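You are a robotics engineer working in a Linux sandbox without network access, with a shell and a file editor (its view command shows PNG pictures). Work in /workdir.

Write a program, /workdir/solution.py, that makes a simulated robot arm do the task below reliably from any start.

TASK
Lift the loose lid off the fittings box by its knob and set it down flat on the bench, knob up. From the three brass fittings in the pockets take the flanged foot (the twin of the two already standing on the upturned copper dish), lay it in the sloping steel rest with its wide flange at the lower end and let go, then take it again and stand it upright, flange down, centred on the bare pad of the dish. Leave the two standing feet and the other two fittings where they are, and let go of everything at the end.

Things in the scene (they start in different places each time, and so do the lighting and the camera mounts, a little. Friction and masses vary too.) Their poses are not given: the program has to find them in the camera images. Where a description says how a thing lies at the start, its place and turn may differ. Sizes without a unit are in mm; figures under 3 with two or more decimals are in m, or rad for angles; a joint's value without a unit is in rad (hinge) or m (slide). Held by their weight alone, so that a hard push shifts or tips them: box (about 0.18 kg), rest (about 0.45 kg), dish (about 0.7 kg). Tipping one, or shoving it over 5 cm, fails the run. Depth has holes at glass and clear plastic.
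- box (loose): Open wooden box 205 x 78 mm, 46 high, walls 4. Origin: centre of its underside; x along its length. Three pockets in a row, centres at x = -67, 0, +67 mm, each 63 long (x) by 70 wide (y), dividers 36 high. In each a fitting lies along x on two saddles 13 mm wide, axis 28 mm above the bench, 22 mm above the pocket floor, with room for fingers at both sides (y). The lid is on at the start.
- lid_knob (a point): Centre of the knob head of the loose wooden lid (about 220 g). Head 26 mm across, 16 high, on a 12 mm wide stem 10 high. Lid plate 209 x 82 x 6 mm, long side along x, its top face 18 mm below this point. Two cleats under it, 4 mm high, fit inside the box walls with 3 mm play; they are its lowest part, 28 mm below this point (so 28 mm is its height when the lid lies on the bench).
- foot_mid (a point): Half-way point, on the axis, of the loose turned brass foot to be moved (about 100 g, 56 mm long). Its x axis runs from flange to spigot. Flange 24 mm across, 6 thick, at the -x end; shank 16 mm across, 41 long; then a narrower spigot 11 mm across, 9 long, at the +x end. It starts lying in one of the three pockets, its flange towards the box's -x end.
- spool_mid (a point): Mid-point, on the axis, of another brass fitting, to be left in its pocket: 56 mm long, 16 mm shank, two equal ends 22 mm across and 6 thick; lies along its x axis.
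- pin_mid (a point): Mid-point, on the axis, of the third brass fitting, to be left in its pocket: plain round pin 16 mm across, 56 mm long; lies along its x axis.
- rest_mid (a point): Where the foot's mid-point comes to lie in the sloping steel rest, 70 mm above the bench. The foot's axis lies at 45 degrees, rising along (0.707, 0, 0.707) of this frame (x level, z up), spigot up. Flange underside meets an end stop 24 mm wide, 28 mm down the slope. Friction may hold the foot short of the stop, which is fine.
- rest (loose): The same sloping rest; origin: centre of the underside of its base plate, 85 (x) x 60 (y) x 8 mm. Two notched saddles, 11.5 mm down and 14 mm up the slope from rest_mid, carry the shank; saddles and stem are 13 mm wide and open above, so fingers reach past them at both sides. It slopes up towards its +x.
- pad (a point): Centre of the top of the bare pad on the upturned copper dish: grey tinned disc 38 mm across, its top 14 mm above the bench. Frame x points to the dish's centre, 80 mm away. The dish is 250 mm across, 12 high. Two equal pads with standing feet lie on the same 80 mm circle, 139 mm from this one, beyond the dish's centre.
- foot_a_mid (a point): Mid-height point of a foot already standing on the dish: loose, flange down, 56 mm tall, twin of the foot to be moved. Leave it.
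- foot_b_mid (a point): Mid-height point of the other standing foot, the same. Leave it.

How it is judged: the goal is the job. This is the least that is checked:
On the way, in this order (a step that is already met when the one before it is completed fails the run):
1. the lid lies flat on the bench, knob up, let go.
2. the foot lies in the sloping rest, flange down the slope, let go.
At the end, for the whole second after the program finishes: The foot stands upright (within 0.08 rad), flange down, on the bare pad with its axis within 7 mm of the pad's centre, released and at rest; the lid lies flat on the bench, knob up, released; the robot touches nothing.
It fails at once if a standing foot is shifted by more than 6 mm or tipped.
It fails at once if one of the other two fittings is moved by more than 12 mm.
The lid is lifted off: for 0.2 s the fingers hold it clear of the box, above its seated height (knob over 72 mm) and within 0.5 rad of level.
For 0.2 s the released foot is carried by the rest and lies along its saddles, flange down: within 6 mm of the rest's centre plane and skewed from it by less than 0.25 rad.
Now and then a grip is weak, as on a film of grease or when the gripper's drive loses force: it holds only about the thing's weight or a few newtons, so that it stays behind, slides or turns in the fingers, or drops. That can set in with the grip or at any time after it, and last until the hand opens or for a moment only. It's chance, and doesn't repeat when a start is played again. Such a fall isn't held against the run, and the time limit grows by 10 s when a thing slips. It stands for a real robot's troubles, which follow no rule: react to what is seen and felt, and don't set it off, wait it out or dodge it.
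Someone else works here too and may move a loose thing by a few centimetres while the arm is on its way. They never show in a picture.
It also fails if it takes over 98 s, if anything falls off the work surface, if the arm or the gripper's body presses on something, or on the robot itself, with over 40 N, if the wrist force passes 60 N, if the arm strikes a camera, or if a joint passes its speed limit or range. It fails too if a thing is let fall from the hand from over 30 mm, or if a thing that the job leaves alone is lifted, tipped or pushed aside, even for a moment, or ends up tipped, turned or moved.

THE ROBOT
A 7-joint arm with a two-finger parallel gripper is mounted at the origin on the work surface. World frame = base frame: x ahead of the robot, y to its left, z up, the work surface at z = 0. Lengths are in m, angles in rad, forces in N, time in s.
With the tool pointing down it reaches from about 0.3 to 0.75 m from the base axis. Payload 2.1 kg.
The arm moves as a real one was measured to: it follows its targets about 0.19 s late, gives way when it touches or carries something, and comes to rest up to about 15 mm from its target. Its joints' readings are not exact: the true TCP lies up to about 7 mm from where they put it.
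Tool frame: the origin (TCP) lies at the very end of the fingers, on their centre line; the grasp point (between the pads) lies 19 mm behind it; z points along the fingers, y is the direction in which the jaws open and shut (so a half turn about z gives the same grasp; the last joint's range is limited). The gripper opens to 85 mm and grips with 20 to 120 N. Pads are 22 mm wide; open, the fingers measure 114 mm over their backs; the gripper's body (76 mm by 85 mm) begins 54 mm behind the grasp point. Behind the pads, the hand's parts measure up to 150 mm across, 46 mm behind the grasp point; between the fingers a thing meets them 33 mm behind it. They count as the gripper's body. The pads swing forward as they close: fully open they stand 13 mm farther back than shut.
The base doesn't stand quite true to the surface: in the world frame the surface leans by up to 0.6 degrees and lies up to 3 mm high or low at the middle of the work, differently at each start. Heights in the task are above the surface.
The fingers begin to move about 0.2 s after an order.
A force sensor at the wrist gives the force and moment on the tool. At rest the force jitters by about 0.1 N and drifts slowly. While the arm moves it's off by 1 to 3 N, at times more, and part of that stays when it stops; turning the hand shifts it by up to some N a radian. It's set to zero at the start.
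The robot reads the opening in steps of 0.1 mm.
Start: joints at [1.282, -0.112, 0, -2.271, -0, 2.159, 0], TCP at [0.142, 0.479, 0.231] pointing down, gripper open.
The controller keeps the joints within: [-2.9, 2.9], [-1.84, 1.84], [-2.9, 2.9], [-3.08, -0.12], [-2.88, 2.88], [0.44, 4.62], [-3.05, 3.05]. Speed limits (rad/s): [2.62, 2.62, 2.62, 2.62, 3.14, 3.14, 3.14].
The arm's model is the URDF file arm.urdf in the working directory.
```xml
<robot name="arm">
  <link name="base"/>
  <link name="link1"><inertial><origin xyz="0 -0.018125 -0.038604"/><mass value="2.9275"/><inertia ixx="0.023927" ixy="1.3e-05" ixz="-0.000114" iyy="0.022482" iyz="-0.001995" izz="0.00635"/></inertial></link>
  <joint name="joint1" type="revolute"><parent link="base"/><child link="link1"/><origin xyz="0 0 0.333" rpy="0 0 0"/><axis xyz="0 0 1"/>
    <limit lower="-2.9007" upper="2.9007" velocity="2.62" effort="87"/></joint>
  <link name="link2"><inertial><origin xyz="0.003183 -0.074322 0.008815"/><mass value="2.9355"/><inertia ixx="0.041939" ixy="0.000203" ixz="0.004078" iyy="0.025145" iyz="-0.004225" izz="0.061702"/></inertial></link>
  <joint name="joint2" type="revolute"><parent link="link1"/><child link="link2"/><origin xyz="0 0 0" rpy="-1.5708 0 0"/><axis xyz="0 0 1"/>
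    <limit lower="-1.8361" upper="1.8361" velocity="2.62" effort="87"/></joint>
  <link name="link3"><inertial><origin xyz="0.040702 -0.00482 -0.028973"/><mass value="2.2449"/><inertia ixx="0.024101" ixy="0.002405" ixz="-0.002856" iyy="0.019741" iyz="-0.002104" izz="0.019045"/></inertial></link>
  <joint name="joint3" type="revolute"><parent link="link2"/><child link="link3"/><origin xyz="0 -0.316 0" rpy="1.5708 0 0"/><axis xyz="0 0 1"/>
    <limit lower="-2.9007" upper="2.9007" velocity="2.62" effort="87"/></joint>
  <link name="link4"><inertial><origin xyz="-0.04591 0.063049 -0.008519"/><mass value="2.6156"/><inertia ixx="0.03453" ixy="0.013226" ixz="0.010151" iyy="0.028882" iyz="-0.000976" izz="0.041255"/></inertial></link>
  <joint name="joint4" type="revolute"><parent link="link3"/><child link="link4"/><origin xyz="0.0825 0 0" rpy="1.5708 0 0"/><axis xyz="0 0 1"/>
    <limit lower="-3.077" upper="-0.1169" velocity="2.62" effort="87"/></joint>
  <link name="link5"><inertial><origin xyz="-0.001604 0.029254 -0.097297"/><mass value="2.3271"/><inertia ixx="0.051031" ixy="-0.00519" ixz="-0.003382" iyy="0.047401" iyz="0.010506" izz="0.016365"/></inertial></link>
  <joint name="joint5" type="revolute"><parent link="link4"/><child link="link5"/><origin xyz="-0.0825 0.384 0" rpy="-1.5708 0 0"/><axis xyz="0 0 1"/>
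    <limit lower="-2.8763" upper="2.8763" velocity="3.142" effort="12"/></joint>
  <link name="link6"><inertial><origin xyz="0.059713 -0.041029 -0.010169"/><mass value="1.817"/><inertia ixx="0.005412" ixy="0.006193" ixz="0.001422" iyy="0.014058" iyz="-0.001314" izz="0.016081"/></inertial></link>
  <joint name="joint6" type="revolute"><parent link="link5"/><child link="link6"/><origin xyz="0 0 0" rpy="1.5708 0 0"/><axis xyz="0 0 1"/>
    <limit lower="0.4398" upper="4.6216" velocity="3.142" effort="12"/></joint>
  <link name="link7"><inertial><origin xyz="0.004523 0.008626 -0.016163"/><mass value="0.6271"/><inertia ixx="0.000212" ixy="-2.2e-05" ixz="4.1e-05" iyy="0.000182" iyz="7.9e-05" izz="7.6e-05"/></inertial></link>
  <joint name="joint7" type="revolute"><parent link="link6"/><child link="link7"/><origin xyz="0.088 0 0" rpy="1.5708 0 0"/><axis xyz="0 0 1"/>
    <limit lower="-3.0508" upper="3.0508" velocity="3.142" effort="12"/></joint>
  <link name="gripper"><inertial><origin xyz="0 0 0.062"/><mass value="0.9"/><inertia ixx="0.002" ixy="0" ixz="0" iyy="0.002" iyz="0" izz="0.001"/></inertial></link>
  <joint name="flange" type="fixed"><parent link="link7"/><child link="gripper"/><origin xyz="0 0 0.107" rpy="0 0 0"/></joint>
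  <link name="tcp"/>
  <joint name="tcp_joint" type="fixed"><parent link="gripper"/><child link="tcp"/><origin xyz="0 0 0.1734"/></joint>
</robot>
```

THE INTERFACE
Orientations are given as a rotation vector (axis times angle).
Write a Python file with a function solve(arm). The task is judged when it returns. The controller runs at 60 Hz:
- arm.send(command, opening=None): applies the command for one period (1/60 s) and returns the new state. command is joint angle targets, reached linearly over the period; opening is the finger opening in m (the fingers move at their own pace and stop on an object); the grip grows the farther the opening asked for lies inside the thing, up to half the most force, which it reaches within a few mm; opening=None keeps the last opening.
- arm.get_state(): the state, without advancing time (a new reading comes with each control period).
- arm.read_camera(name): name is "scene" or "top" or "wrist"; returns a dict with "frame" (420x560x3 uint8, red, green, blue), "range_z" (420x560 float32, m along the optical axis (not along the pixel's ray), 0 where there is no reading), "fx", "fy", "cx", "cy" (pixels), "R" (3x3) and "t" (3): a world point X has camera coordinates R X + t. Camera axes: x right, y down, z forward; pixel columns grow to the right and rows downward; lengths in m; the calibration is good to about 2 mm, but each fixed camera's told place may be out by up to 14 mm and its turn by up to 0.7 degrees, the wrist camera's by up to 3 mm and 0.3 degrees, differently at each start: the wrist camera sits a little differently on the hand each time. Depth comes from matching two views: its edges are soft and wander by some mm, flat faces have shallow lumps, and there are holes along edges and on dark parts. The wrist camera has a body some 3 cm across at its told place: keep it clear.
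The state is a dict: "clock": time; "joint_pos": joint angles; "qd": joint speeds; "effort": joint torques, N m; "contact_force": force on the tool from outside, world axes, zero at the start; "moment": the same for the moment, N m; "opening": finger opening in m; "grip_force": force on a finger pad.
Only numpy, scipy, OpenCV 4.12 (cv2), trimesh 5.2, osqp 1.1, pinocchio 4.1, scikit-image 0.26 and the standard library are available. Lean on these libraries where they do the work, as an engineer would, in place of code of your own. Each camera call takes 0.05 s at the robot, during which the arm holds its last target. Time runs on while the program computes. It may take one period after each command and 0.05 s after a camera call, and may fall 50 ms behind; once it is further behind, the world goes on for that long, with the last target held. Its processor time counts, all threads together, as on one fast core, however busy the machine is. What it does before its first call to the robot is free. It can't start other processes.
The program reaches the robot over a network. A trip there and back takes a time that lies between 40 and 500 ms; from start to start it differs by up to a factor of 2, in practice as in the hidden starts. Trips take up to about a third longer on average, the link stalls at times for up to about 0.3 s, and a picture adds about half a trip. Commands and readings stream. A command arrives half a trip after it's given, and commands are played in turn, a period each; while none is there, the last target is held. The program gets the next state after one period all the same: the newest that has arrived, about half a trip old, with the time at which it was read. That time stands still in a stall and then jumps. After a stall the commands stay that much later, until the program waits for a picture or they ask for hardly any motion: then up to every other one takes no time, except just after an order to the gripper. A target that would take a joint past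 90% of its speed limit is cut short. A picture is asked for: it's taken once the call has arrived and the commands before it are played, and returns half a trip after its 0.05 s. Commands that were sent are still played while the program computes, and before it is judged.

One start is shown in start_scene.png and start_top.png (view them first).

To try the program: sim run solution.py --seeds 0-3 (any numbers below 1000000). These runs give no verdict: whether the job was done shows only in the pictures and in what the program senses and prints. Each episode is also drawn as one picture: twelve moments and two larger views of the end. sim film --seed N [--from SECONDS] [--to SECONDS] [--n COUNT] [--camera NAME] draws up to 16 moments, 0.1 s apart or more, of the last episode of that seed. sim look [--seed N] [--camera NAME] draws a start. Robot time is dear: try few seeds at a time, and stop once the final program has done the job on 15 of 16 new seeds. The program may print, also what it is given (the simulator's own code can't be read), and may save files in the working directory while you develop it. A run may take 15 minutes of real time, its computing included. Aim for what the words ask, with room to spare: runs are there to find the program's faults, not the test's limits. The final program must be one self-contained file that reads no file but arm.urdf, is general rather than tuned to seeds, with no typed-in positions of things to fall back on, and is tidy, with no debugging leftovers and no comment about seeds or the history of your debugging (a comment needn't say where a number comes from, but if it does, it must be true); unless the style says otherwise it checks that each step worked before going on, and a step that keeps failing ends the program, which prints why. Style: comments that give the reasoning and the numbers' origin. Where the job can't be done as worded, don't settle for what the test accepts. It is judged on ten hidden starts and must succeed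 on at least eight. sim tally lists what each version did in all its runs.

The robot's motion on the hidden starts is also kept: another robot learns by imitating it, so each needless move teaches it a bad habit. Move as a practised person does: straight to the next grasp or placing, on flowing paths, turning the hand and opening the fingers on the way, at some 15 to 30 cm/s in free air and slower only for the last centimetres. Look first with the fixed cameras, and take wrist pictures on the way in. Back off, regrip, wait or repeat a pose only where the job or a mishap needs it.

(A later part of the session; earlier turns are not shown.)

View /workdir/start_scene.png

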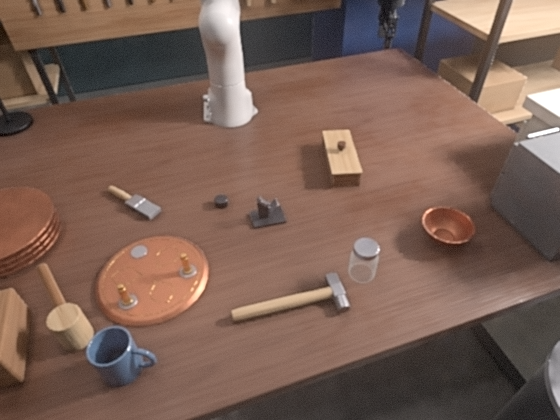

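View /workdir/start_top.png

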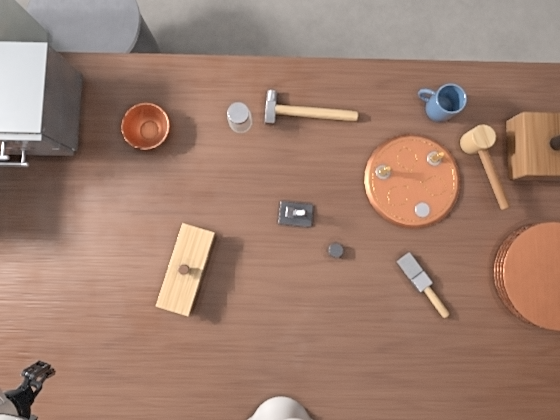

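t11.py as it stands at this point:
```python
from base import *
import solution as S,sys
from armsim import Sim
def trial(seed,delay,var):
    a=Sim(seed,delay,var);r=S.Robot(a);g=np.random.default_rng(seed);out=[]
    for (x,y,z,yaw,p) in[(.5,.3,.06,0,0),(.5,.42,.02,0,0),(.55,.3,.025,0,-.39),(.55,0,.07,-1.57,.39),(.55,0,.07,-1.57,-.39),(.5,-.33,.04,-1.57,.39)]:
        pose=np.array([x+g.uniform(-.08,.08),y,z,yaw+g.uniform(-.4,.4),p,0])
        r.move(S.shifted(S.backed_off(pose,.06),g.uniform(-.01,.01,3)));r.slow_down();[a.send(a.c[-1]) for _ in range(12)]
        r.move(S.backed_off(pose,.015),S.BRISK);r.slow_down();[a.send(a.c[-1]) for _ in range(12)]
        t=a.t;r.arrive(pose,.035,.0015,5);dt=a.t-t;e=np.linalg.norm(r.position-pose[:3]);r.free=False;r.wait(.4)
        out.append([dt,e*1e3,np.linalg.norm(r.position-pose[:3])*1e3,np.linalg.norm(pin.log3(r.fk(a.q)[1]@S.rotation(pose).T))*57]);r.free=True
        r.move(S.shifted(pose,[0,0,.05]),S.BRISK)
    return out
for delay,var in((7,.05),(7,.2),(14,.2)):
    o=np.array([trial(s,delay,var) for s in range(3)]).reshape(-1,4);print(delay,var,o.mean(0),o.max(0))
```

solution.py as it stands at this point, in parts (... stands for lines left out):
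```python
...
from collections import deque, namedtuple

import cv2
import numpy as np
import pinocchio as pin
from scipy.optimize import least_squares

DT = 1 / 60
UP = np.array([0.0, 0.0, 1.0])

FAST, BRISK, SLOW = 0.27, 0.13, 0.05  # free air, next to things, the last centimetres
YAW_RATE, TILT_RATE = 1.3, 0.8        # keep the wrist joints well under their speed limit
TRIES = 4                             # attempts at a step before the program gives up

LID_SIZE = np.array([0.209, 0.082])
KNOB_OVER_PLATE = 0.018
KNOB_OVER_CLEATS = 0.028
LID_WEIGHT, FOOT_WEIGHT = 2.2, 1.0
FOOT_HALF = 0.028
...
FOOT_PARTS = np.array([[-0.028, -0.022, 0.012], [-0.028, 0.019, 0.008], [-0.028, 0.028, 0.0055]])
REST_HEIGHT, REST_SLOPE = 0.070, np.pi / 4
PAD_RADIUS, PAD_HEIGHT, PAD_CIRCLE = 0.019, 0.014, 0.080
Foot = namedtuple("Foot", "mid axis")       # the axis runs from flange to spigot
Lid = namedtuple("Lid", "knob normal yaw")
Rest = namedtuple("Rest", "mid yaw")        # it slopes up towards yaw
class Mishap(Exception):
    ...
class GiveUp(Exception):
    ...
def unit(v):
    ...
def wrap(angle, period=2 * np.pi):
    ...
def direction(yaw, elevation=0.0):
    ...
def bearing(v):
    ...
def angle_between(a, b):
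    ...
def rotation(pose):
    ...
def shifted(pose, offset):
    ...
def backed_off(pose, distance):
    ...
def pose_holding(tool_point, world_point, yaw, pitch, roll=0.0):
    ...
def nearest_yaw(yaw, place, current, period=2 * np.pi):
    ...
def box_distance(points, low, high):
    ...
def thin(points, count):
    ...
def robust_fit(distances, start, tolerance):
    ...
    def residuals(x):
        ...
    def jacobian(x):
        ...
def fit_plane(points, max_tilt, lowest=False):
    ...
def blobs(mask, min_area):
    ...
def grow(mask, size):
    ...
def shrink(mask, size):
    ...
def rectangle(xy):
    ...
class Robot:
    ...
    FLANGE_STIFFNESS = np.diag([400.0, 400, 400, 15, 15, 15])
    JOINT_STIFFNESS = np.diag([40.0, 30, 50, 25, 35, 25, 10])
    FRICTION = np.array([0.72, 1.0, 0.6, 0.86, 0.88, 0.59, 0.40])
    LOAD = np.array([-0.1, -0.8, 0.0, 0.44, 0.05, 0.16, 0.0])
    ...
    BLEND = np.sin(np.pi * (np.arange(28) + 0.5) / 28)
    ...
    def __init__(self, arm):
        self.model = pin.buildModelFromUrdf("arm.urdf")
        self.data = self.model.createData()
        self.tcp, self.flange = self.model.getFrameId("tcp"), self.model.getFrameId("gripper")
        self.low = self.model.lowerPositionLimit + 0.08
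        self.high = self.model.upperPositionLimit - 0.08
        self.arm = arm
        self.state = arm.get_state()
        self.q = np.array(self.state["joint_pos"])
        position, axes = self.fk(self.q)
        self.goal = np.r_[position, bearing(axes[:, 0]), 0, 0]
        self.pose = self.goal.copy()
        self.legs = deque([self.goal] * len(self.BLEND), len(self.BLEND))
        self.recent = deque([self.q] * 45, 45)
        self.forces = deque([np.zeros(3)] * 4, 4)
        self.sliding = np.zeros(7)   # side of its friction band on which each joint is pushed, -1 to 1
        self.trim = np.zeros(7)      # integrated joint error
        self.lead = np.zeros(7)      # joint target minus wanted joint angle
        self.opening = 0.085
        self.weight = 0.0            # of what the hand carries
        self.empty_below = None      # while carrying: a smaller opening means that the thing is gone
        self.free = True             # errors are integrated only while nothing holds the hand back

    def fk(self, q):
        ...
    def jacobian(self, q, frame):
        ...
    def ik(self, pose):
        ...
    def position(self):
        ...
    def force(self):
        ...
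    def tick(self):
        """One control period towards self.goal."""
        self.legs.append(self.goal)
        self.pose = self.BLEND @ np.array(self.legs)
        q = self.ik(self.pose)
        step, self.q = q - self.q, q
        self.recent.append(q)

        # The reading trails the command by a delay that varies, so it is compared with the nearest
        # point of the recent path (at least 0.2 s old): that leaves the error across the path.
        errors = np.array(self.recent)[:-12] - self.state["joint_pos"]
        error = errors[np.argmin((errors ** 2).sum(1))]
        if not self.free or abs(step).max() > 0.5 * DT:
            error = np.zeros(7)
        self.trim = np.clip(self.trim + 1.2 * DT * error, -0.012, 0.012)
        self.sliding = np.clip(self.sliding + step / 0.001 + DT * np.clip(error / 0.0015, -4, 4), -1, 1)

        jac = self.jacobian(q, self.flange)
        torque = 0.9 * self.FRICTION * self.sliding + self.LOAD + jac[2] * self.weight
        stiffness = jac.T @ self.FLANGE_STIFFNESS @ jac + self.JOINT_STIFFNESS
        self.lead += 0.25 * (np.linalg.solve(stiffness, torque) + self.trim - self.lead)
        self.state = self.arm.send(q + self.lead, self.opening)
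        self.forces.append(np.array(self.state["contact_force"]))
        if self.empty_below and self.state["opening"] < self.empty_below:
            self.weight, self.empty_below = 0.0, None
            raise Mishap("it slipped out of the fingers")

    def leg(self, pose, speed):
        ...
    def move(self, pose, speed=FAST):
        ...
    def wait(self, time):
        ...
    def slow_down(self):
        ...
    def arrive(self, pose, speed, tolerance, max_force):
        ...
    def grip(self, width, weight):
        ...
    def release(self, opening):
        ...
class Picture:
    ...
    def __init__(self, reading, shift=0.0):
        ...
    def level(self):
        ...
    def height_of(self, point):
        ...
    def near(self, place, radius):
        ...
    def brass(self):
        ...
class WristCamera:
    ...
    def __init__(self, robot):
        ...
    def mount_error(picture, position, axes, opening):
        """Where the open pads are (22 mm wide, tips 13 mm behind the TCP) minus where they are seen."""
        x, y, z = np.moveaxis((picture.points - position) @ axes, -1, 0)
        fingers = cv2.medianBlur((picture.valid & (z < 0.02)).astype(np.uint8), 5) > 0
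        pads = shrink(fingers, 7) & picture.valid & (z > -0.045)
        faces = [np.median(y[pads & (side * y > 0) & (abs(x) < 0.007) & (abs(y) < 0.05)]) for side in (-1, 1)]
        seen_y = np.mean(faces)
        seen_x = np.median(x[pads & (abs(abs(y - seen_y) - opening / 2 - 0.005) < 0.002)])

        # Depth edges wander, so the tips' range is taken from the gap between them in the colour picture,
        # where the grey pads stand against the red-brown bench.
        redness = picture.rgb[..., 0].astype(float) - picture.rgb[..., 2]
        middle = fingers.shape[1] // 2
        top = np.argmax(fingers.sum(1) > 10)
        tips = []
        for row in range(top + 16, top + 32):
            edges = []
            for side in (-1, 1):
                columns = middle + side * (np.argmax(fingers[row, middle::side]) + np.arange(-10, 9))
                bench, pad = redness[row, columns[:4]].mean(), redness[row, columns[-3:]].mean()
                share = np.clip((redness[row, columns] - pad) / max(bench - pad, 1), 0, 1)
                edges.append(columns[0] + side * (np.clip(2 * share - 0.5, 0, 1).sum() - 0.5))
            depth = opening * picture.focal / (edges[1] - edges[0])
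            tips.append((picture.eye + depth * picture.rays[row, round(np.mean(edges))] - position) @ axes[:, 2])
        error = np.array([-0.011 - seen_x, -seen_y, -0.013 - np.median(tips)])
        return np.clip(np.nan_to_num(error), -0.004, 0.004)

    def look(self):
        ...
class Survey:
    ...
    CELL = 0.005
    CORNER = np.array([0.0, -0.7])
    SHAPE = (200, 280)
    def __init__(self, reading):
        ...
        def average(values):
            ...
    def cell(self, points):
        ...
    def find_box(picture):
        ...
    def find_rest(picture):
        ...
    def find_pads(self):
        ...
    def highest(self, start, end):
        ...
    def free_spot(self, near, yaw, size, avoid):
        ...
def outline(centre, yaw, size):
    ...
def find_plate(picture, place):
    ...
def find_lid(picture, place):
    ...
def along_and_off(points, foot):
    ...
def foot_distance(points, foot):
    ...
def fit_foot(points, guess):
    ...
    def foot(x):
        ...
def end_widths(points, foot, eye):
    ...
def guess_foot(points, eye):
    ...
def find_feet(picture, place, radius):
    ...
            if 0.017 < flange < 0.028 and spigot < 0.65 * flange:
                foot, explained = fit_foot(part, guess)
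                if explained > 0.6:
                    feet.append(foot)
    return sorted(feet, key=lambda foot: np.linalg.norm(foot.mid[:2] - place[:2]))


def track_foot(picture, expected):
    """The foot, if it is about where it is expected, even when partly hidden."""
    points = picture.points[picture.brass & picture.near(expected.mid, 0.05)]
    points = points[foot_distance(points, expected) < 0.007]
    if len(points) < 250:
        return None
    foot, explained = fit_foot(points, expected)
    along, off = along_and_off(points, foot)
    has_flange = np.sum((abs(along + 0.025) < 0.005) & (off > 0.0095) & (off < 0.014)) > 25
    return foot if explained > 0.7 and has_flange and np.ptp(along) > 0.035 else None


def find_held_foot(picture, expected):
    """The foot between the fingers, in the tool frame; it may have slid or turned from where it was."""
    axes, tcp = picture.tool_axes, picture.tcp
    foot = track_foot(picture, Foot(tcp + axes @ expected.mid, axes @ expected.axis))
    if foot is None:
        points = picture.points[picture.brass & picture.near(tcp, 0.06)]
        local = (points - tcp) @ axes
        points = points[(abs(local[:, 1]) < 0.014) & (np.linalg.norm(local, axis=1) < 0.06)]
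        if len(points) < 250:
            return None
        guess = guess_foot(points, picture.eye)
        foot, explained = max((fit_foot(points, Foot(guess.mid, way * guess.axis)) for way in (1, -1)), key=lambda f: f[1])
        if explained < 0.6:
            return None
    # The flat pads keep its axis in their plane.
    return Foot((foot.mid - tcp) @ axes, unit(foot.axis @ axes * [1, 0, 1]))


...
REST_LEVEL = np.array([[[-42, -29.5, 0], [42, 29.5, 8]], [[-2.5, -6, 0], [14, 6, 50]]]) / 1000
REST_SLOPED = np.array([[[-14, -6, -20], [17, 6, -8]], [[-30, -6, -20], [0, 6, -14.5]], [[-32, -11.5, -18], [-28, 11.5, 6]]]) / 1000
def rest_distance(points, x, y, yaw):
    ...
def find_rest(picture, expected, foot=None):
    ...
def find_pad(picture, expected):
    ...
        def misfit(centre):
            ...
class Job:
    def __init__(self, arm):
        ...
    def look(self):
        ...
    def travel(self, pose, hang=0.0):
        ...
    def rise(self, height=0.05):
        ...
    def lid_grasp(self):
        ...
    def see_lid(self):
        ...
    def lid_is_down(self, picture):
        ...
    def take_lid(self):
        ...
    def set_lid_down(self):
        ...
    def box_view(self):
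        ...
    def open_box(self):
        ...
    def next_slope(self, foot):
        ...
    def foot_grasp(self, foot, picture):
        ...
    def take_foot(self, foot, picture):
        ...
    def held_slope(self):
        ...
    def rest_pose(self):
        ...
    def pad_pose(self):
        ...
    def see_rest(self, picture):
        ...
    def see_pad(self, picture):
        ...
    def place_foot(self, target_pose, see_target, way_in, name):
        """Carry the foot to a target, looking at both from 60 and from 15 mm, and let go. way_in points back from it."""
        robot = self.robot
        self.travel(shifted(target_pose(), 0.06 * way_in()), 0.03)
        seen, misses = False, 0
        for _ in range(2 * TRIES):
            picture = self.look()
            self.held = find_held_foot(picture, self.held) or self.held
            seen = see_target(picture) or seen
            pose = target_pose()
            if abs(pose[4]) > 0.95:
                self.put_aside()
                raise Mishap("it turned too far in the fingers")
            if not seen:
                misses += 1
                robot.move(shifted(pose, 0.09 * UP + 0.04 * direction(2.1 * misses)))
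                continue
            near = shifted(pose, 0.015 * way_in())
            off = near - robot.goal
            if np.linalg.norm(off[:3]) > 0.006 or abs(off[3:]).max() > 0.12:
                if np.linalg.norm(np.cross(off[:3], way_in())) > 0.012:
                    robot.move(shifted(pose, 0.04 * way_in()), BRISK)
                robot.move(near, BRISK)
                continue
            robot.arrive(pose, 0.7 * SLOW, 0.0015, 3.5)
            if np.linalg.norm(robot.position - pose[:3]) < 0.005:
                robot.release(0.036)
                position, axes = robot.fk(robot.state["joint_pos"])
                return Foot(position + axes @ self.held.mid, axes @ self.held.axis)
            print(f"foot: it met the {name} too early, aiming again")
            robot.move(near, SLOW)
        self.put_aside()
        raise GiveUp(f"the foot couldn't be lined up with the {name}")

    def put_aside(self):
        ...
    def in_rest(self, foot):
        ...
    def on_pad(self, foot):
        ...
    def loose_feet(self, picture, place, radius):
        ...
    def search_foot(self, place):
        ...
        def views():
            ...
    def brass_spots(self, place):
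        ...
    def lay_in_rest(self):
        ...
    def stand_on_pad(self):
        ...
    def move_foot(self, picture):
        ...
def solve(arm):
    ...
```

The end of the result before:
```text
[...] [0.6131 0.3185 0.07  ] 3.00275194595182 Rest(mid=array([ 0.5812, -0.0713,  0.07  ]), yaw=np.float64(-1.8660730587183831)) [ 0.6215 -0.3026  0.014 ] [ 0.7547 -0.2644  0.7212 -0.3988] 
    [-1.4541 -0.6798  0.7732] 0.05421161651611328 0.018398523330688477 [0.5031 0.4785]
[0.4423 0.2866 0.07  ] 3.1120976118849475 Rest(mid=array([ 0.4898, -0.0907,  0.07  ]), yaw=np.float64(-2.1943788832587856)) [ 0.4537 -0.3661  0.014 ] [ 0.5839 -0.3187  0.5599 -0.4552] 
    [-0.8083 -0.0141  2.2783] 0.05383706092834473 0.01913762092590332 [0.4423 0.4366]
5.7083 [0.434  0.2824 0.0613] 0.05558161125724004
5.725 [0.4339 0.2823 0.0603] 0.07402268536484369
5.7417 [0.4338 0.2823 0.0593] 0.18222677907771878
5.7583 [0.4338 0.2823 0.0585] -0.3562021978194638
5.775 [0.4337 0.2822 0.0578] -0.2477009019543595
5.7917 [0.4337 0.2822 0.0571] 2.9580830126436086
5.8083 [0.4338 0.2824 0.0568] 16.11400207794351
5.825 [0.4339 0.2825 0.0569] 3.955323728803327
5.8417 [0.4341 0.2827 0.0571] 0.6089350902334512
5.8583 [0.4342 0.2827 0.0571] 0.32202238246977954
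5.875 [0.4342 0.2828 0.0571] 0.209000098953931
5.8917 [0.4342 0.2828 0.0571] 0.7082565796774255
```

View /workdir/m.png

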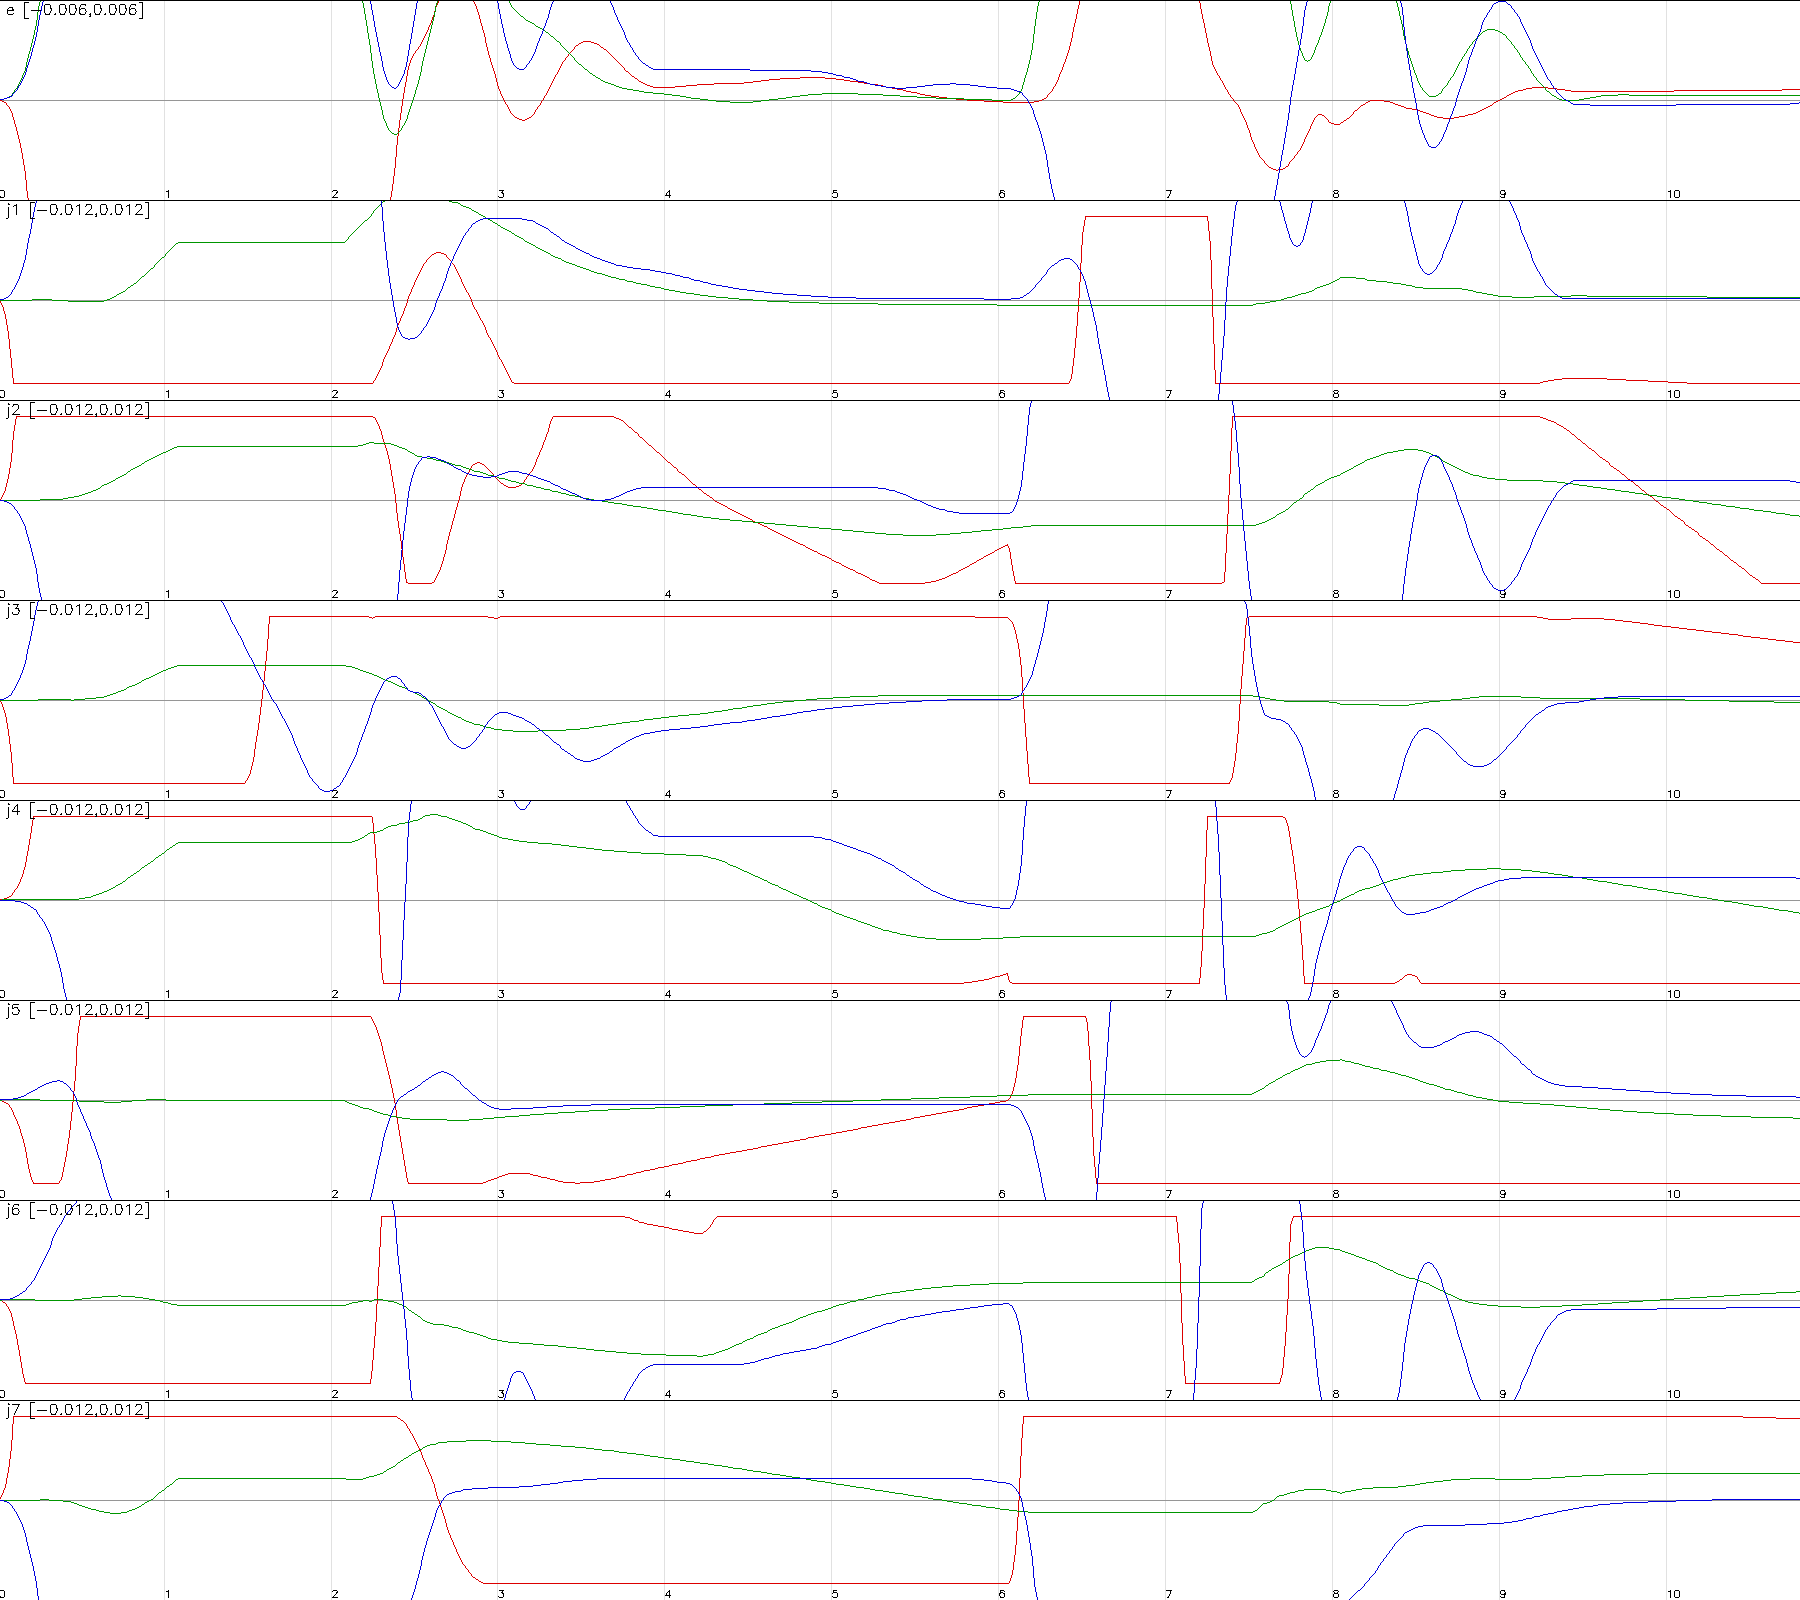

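```bash
cd /workdir; python3 - <<'E'
s=open('solution.py').read()
s=s.replace('''        if not self.free or abs(step).max() > 0.5 * DT:
            error = np.zeros(7)
        self.trim = np.clip(self.trim + 1.2 * DT * error, -0.012, 0.012)
        self.sliding = np.clip(self.sliding + step / 0.001 + DT * np.clip(error / 0.0015, -4, 4), -1, 1)
''','''        if not self.free or abs(q - self.recent[0]).max() > PP[0]:
            error = np.zeros(7)
        self.trim = np.clip(self.trim + PP[1] * DT * error, -0.012, 0.012) * (1 - PP[5] * abs(step).max())
        self.sliding = np.clip(self.sliding + step / 0.001 + DT * np.clip(error / PP[2], -5, 5), -1, 1)
''').replace("0.9 * self.FRICTION","PP[3] * self.FRICTION").replace("deque([self.q] * 45, 45)","deque([self.q] * PP[4], PP[4])").replace("DT = 1 / 60\n","DT = 1 / 60\nPP=[0]*6\n").replace("-0.013 - np.median(tips)","-0.014 - np.median(tips)")
open('solution.py','w').write(s)
s=open('t11.py').read()
s=s[:s.index('for delay,var')]+'''
from multiprocessing import Pool
def ev(p):
    S.PP[:]=p;r=str(p)
    for delay,var in((7,.05),(7,.2),(14,.2)):
        o=np.array([trial(s,delay,var) for s in range(3)]).reshape(-1,4);r+=f' | {o.mean(0)[:3].round(2)} {o.max(0)[2]:.1f}'
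    return r
ps=[[0,0,1,1.,30,0],[0,0,1,.9,30,0]]+[[g,k,e,1.,w,l] for g in(.03,.08) for k in(1.2,2.5) for e in(.0015,.0006) for w in(24,32) for l in(0,2)]
for r in Pool(4).map(ev,ps):print(r)
'''
open('t11.py','w').write(s)
E
OMP_NUM_THREADS=1 python3 t11.py
```

```text
[0, 0, 1, 1.0, 30, 0] | [0.99 1.42 1.27] 2.1 | [1.02 1.51 1.6 ] 2.9 | [1.12 1.51 1.6 ] 2.9
[0, 0, 1, 0.9, 30, 0] | [0.97 1.38 0.91] 1.8 | [1.23 1.59 1.43] 2.4 | [1.3  1.59 1.43] 2.4
[0.03, 1.2, 0.0015, 1.0, 24, 0] | [1.07 1.47 1.12] 2.6 | [1.08 1.44 1.21] 3.4 | [1.23 1.49 1.2 ] 3.5
[0.03, 1.2, 0.0015, 1.0, 24, 2] | [1.04 1.4  0.91] 2.5 | [1.04 1.41 1.07] 2.9 | [1.19 1.46 1.15] 3.5
[0.03, 1.2, 0.0015, 1.0, 32, 0] | [0.99 1.42 1.03] 2.0 | [1.08 1.48 1.19] 2.7 | [1.26 1.53 1.23] 3.4
[0.03, 1.2, 0.0015, 1.0, 32, 2] | [0.96 1.37 1.04] 1.8 | [1.01 1.4  1.13] 2.0 | [1.17 1.41 1.16] 2.3
[0.03, 1.2, 0.0006, 1.0, 24, 0] | [1.06 1.44 1.09] 2.5 | [1.06 1.42 1.13] 3.3 | [1.22 1.44 1.11] 3.4
[0.03, 1.2, 0.0006, 1.0, 24, 2] | [1.   1.37 0.92] 2.5 | [1.01 1.4  0.96] 3.2 | [1.17 1.42 1.01] 3.4
[0.03, 1.2, 0.0006, 1.0, 32, 0] | [0.98 1.42 1.04] 1.9 | [1.04 1.41 1.1 ] 2.3 | [1.23 1.43 1.26] 2.8
[0.03, 1.2, 0.0006, 1.0, 32, 2] | [0.95 1.35 1.07] 1.9 | [1.   1.4  1.17] 2.3 | [1.16 1.39 1.29] 2.8
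[0.03, 2.5, 0.0015, 1.0, 24, 0] | [1.24 1.65 1.07] 1.7 | [1.17 1.57 1.52] 2.5 | [1.31 1.66 1.87] 4.3
[0.03, 2.5, 0.0015, 1.0, 24, 2] | [1.23 1.67 0.93] 1.6 | [1.18 1.6  1.31] 2.5 | [1.3  1.61 1.68] 4.2
[0.03, 2.5, 0.0015, 1.0, 32, 0] | [1.14 1.58 1.59] 4.1 | [1.13 1.53 1.68] 3.8 | [1.31 1.81 1.98] 4.3
[0.03, 2.5, 0.0015, 1.0, 32, 2] | [1.09 1.42 1.26] 3.5 | [1.07 1.43 1.48] 3.7 | [1.2  1.55 1.87] 4.3
[0.03, 2.5, 0.0006, 1.0, 24, 0] | [1.25 1.57 0.95] 1.6 | [1.17 1.53 1.49] 2.7 | [1.36 1.76 1.67] 3.6
[0.03, 2.5, 0.0006, 1.0, 24, 2] | [1.22 1.58 0.88] 1.6 | [1.18 1.53 1.25] 2.7 | [1.3  1.63 1.59] 3.5
[0.03, 2.5, 0.0006, 1.0, 32, 0] | [1.05 1.4  1.38] 3.4 | [1.07 1.39 1.7 ] 4.2 | [1.21 1.52 1.88] 4.8
[0.03, 2.5, 0.0006, 1.0, 32, 2] | [1.04 1.4  1.35] 3.3 | [1.05 1.39 1.61] 4.2 | [1.21 1.5  1.84] 4.8
[0.08, 1.2, 0.0015, 1.0, 24, 0] | [1.31 1.7  1.15] 1.6 | [1.29 1.67 1.27] 2.6 | [1.25 1.56 1.1 ] 3.0
[0.08, 1.2, 0.0015, 1.0, 24, 2] | [1.19 1.54 0.96] 1.6 | [1.19 1.57 1.06] 2.2 | [1.2  1.54 1.04] 3.7
[0.08, 1.2, 0.0015, 1.0, 32, 0] | [1.16 1.54 1.31] 3.0 | [1.2  1.62 1.17] 1.9 | [1.28 1.62 1.3 ] 2.5
[0.08, 1.2, 0.0015, 1.0, 32, 2] | [1.09 1.5  0.99] 2.9 | [1.1  1.53 0.91] 2.2 | [1.2  1.56 1.09] 3.1
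[0.08, 1.2, 0.0006, 1.0, 24, 0] | [1.27 1.67 1.07] 1.7 | [1.28 1.64 1.27] 2.7 | [1.27 1.56 1.03] 2.8
[0.08, 1.2, 0.0006, 1.0, 24, 2] | [1.15 1.54 0.98] 1.5 | [1.17 1.55 1.08] 1.9 | [1.2  1.49 0.88] 2.3
[0.08, 1.2, 0.0006, 1.0, 32, 0] | [1.15 1.53 1.23] 2.9 | [1.19 1.57 1.16] 1.9 | [1.25 1.58 1.36] 2.8
[0.08, 1.2, 0.0006, 1.0, 32, 2] | [1.08 1.45 0.96] 2.8 | [1.08 1.49 0.94] 2.0 | [1.22 1.54 1.15] 2.7
[0.08, 2.5, 0.0015, 1.0, 24, 0] | [1.49 1.57 1.23] 3.5 | [1.41 1.6  1.36] 2.9 | [1.47 1.89 2.15] 4.8
[0.08, 2.5, 0.0015, 1.0, 24, 2] | [1.44 1.6  1.19] 3.2 | [1.4  1.56 1.22] 2.9 | [1.48 1.83 2.12] 4.7
[0.08, 2.5, 0.0015, 1.0, 32, 0] | [1.53 1.89 1.14] 2.1 | [1.38 1.74 1.43] 2.9 | [1.49 1.93 1.81] 4.1
[0.08, 2.5, 0.0015, 1.0, 32, 2] | [1.38 1.91 1.14] 2.1 | [1.4  1.73 1.21] 2.7 | [1.5  1.76 1.81] 4.3
[0.08, 2.5, 0.0006, 1.0, 24, 0] | [1.51 1.58 1.13] 3.7 | [1.43 1.56 1.32] 3.2 | [1.46 1.87 2.03] 4.1
[0.08, 2.5, 0.0006, 1.0, 24, 2] | [1.49 1.55 1.15] 3.9 | [1.43 1.56 1.21] 3.5 | [1.46 1.83 2.09] 4.0
[0.08, 2.5, 0.0006, 1.0, 32, 0] | [1.44 1.94 1.22] 3.3 | [1.5  2.13 1.41] 3.1 | [1.55 2.06 2.12] 4.6
[0.08, 2.5, 0.0006, 1.0, 32, 2] | [1.42 1.91 1.16] 2.5 | [1.41 1.83 1.47] 3.7 | [1.51 1.8  2.19] 4.5
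```

```bash
cd /workdir; python3 - <<'E'
s=open('solution.py').read()
s=s.replace("PP=[0]*6\n","").replace("PP[0]","0.03").replace("PP[1]","1.2").replace("PP[2]","0.0015").replace("PP[3]","0.95").replace("PP[4]","32").replace("PP[5]","2")
s=s.replace("        if not self.free or abs(q - self.recent[0])","        # Only slow motion is corrected, and the correction fades as the arm moves on to other postures.\n        if not self.free or abs(q - self.recent[0])")
open('solution.py','w').write(s)
E
cat > devtail.py <<'E'

import pickle,os,traceback
np.set_printoptions(precision=4,suppress=True,linewidth=200)
_solve=solve
class Rec:
    def __init__(s,arm): s.arm=arm;s.log=[];s.pics=[];s.tag='';s.calls=[];s.t=0
    def get_state(s): return s.arm.get_state()
    def send(s,q,opening=None):
        st=s.arm.send(q,opening);s.t=st['clock'];s.log.append((np.array(q),opening,st,ROB[0].pose.copy()));return st
    def read_camera(s,n):
        c=s.arm.read_camera(n);s.pics.append(dict(c,name=n,i=len(s.log),state=s.arm.get_state(),tag=s.tag));return c
ROB=[None]
def fmt(o):
    if isinstance(o,(tuple,list)): return '('+' '.join(fmt(x) for x in o)+')'
    if isinstance(o,np.ndarray): return '['+' '.join('%.1f'%(x*1000) if np.linalg.norm(o)<.98 else '%.3f'%x for x in o)+']'
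    return '%.3f'%o if isinstance(o,float) else str(o)
def solve(arm):
    a=Rec(arm);g=globals();depth=[0]
    def tr(name):
        f=g[name]
        def w(p,*x):
            depth[0]+=1;o=f(p,*x);depth[0]-=1
            if not depth[0]: print('%.1f p%d'%(a.t,len(a.pics)-1),name,fmt(o));a.calls.append((len(a.pics)-1,name,[tuple(i) if isinstance(i,tuple) else i for i in x]))
            return o
        g[name]=w
    for n in('find_lid','find_feet','track_foot','find_held_foot','find_rest','find_pad'):tr(n)
    def trm(name):
        f=getattr(Robot,name)
        def w(s,*x):
            t=a.t
            try: o=f(s,*x);return o
            finally: print('%.1f   '%a.t,name,'%.2fs'%(a.t-t),'err',fmt(s.position-(x[0][:3] if name=='arrive' else s.goal[:3])),'open %.1f grip %.0f'%(s.state['opening']*1e3,s.state['grip_force']),'pitch %.2f'%s.goal[4],locals().get('o'))
        setattr(Robot,name,w)
    for n in('arrive','grip','release'):trm(n)
    ri=Robot.__init__
    def init(s,x): ROB[0]=s;ri(s,x)
    Robot.__init__=init
    ji=Job.__init__
    def jinit(s,x): ji(s,x);v=s.survey;print('survey',fmt((v.knob,v.box_yaw,v.rest,v.pad)),'shift',fmt(s.camera.shift));a.id='%d_%d'%(v.knob[0]*1e3,v.knob[1]*1e3);print('id',a.id)
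    Job.__init__=jinit
    a.id='x'
    HOOK(a)
    try:_solve(a)
    except Exception: print(traceback.format_exc())
    pickle.dump((a.log,a.pics,a.calls),open(f'data/r{a.id}.pkl','wb'))
def HOOK(a): pass
E
cat > dev.sh <<'E'
cat solution.py devtail.py $2 > dev.py; sim run dev.py --seeds $1
E
sed -i 's/log,pics=pickle.load(open(sys.argv\[1\],.rb.))/log,pics,*_=pickle.load(open(sys.argv[1],"rb"))/' show.py t5.py
sh dev.sh 0-1
```

```text
seed 0: ran (26.55 s, 0.06 s of it while the program computed)
  peaks (forces smoothed over 0.04 s; joint_speed as a share of its limit): {'wrist_N': 5.06, 'joint_speed': 0.5}
  printed:
    survey ([442.3 286.6 70.0] 3.112 ([489.8 -90.7 70.0] -2.194) [453.7 -366.1 14.0]) shift [-0.9 0.1 1.3]
    id 442_286
    2.1 p2 find_lid ([434.7 283.9 78.5] [-0.015 0.005 1.000] 3.127)
    2.9 p3 find_lid ([434.2 283.9 78.2] [-0.013 0.004 1.000] 3.124)
    4.0    arrive 1.07s err [-1.3 -1.6 3.1] open 60.0 grip 0 pitch 0.00 True
    4.6    grip 0.62s err [-0.7 -1.2 -0.8] open 23.6 grip 59 pitch 0.00 None
    7.8    arrive 1.17s err [-0.8 -1.8 0.5] open 24.2 grip 43 pitch 0.00 True
    8.1    release 0.35s err [0.8 0.2 1.3] open 33.8 grip 0 pitch 0.00 None
    9.3 p5 find_lid ([429.9 425.5 35.2] [-0.013 -0.001 1.000] 3.128)
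    9.3 p5 find_feet (([437.1 281.4 34.5] [1.000 -0.009 0.017]))
    10.3 p6 track_foot ([436.5 281.9 34.6] [1.000 -0.020 0.019])
    11.6    arrive 1.26s err [1.1 -0.7 1.4] open 30.0 grip 0 pitch -0.38 True
    12.1    grip 0.48s err [0.5 0.0 -0.6] open 13.6 grip 60 pitch -0.38 None
    14.7 p7 find_held_foot ([2.8 0.2 -8.1] [0.920 -0.000 -0.391])
    14.7 p7 find_rest ([488.7 -98.6 76.6] -2.031)
    15.5 p8 find_held_foot ([2.9 0.3 -8.2] [0.916 0.000 -0.400])
    15.5 p8 find_rest ([489.8 -98.5 76.4] -2.024)
    16.6    arrive 1.12s err [-0.5 0.1 1.2] open 13.6 grip 60 pitch 0.37 True
    17.0    release 0.37s err [-0.3 0.3 -0.1] open 21.9 grip 0 pitch 0.37 None
    18.3 p9 track_foot ([487.0 -98.7 74.5] [-0.298 -0.633 0.714])
    18.3 p9 find_rest ([486.8 -98.4 75.3] -2.022)
    19.4    arrive 1.07s err [-0.0 -0.2 2.0] open 30.0 grip 0 pitch -0.39 True
    19.9    grip 0.48s err [0.0 0.2 -0.7] open 13.9 grip 59 pitch -0.39 None
    21.8 p10 find_held_foot ([-3.5 0.3 -5.1] [0.377 0.000 -0.926])
    21.8 p10 find_pad [452.7 -375.1 19.3]
    22.6 p11 find_held_foot ([-3.4 0.2 -5.1] [0.376 0.000 -0.926])
    22.6 p11 find_pad [452.4 -375.2 19.2]
    23.7    arrive 1.12s err [-0.6 0.7 1.1] open 13.9 grip 58 pitch 0.39 True
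    24.1    release 0.35s err [0.1 0.1 0.8] open 23.4 grip 0 pitch 0.39 None
    24.8 p12 find_pad None
    24.8 p12 track_foot ([453.1 -375.5 47.6] [0.007 0.011 1.000])
    done: the lid lies on the bench and the foot stands on the pad
seed 1: ran (31.64 s, 0.05 s of it while the program computed)
  peaks (forces smoothed over 0.04 s; joint_speed as a share of its limit): {'wrist_N': 6.86, 'joint_speed': 0.54}
  printed:
    survey ([565.6 281.5 70.0] 3.098 ([640.7 95.5 70.0] -1.254) [475.3 -364.3 14.0]) shift [-1.2 -3.0 0.5]
    id 565_281
    2.5 p2 find_lid ([583.2 262.8 73.5] [-0.007 0.010 1.000] 3.060)
    3.4 p3 find_lid ([582.4 262.1 73.2] [-0.007 0.011 1.000] 3.060)
    4.4    arrive 1.07s err [-1.2 -1.3 3.3] open 60.0 grip 0 pitch 0.00 True
    5.0    grip 0.62s err [-0.5 -1.0 -1.2] open 23.8 grip 59 pitch 0.00 None
    7.9    arrive 0.82s err [-1.4 -1.8 1.0] open 23.8 grip 62 pitch 0.00 False
    8.3    release 0.35s err [0.9 0.6 1.3] open 33.3 grip 0 pitch 0.00 None
    9.5 p5 find_lid ([555.3 404.3 28.6] [-0.008 0.005 1.000] 3.057)
    9.5 p5 find_feet ()
    10.2 p6 find_feet ()
    11.1 p7 find_feet ()
    12.4 p10 find_feet ()
    13.6 p11 find_feet (([521.0 264.9 29.8] [0.997 -0.072 0.017]))
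    15.2 p12 track_foot ([516.7 267.3 29.8] [0.997 -0.079 0.009])
    16.5    arrive 1.33s err [1.3 -0.5 1.2] open 30.0 grip 0 pitch -0.39 True
    17.0    grip 0.48s err [0.4 -0.1 -0.2] open 13.6 grip 59 pitch -0.39 None
    18.9 p13 find_held_foot ([3.0 0.3 -7.8] [0.921 -0.000 -0.388])
    18.9 p13 find_rest ([657.4 76.4 73.3] -1.104)
    19.8 p14 find_held_foot ([3.0 0.1 -7.8] [0.921 -0.000 -0.389])
    19.8 p14 find_rest ([657.1 76.9 73.3] -1.097)
    20.9    arrive 1.14s err [-1.1 -0.6 0.7] open 13.6 grip 59 pitch 0.39 True
    21.3    release 0.35s err [-0.1 0.2 0.3] open 23.2 grip 0 pitch 0.39 None
    22.6 p15 track_foot ([655.5 74.4 71.0] [0.315 -0.618 0.720])
    22.6 p15 find_rest ([655.6 74.6 71.4] -1.092)
    23.6    arrive 1.01s err [0.5 -0.3 1.9] open 30.0 grip 0 pitch -0.38 True
    24.1    grip 0.48s err [0.2 -0.3 -1.1] open 14.0 grip 59 pitch -0.38 None
    26.8 p16 find_held_foot ([-4.0 0.1 -5.7] [0.385 -0.000 -0.923])
    26.8 p16 find_pad [491.0 -386.2 18.1]
    27.6 p17 find_held_foot ([-3.8 0.2 -5.7] [0.383 -0.000 -0.924])
    27.6 p17 find_pad [491.2 -385.2 17.9]
    28.8    arrive 1.18s err [-0.6 0.9 0.8] open 14.0 grip 59 pitch 0.39 True
    29.1    release 0.35s err [0.3 0.1 1.1] open 23.5 grip 0 pitch 0.39 None
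    29.9 p18 find_pad None
    29.9 p18 track_foot ([491.5 -385.2 45.9] [0.018 0.004 1.000])
    done: the lid lies on the bench and the foot stands on the pad
seed 0 drawn, picture: /workdir/pics/film_7_0.png
seed 1 drawn, picture: /workdir/pics/film_7_1.png
2 run
```

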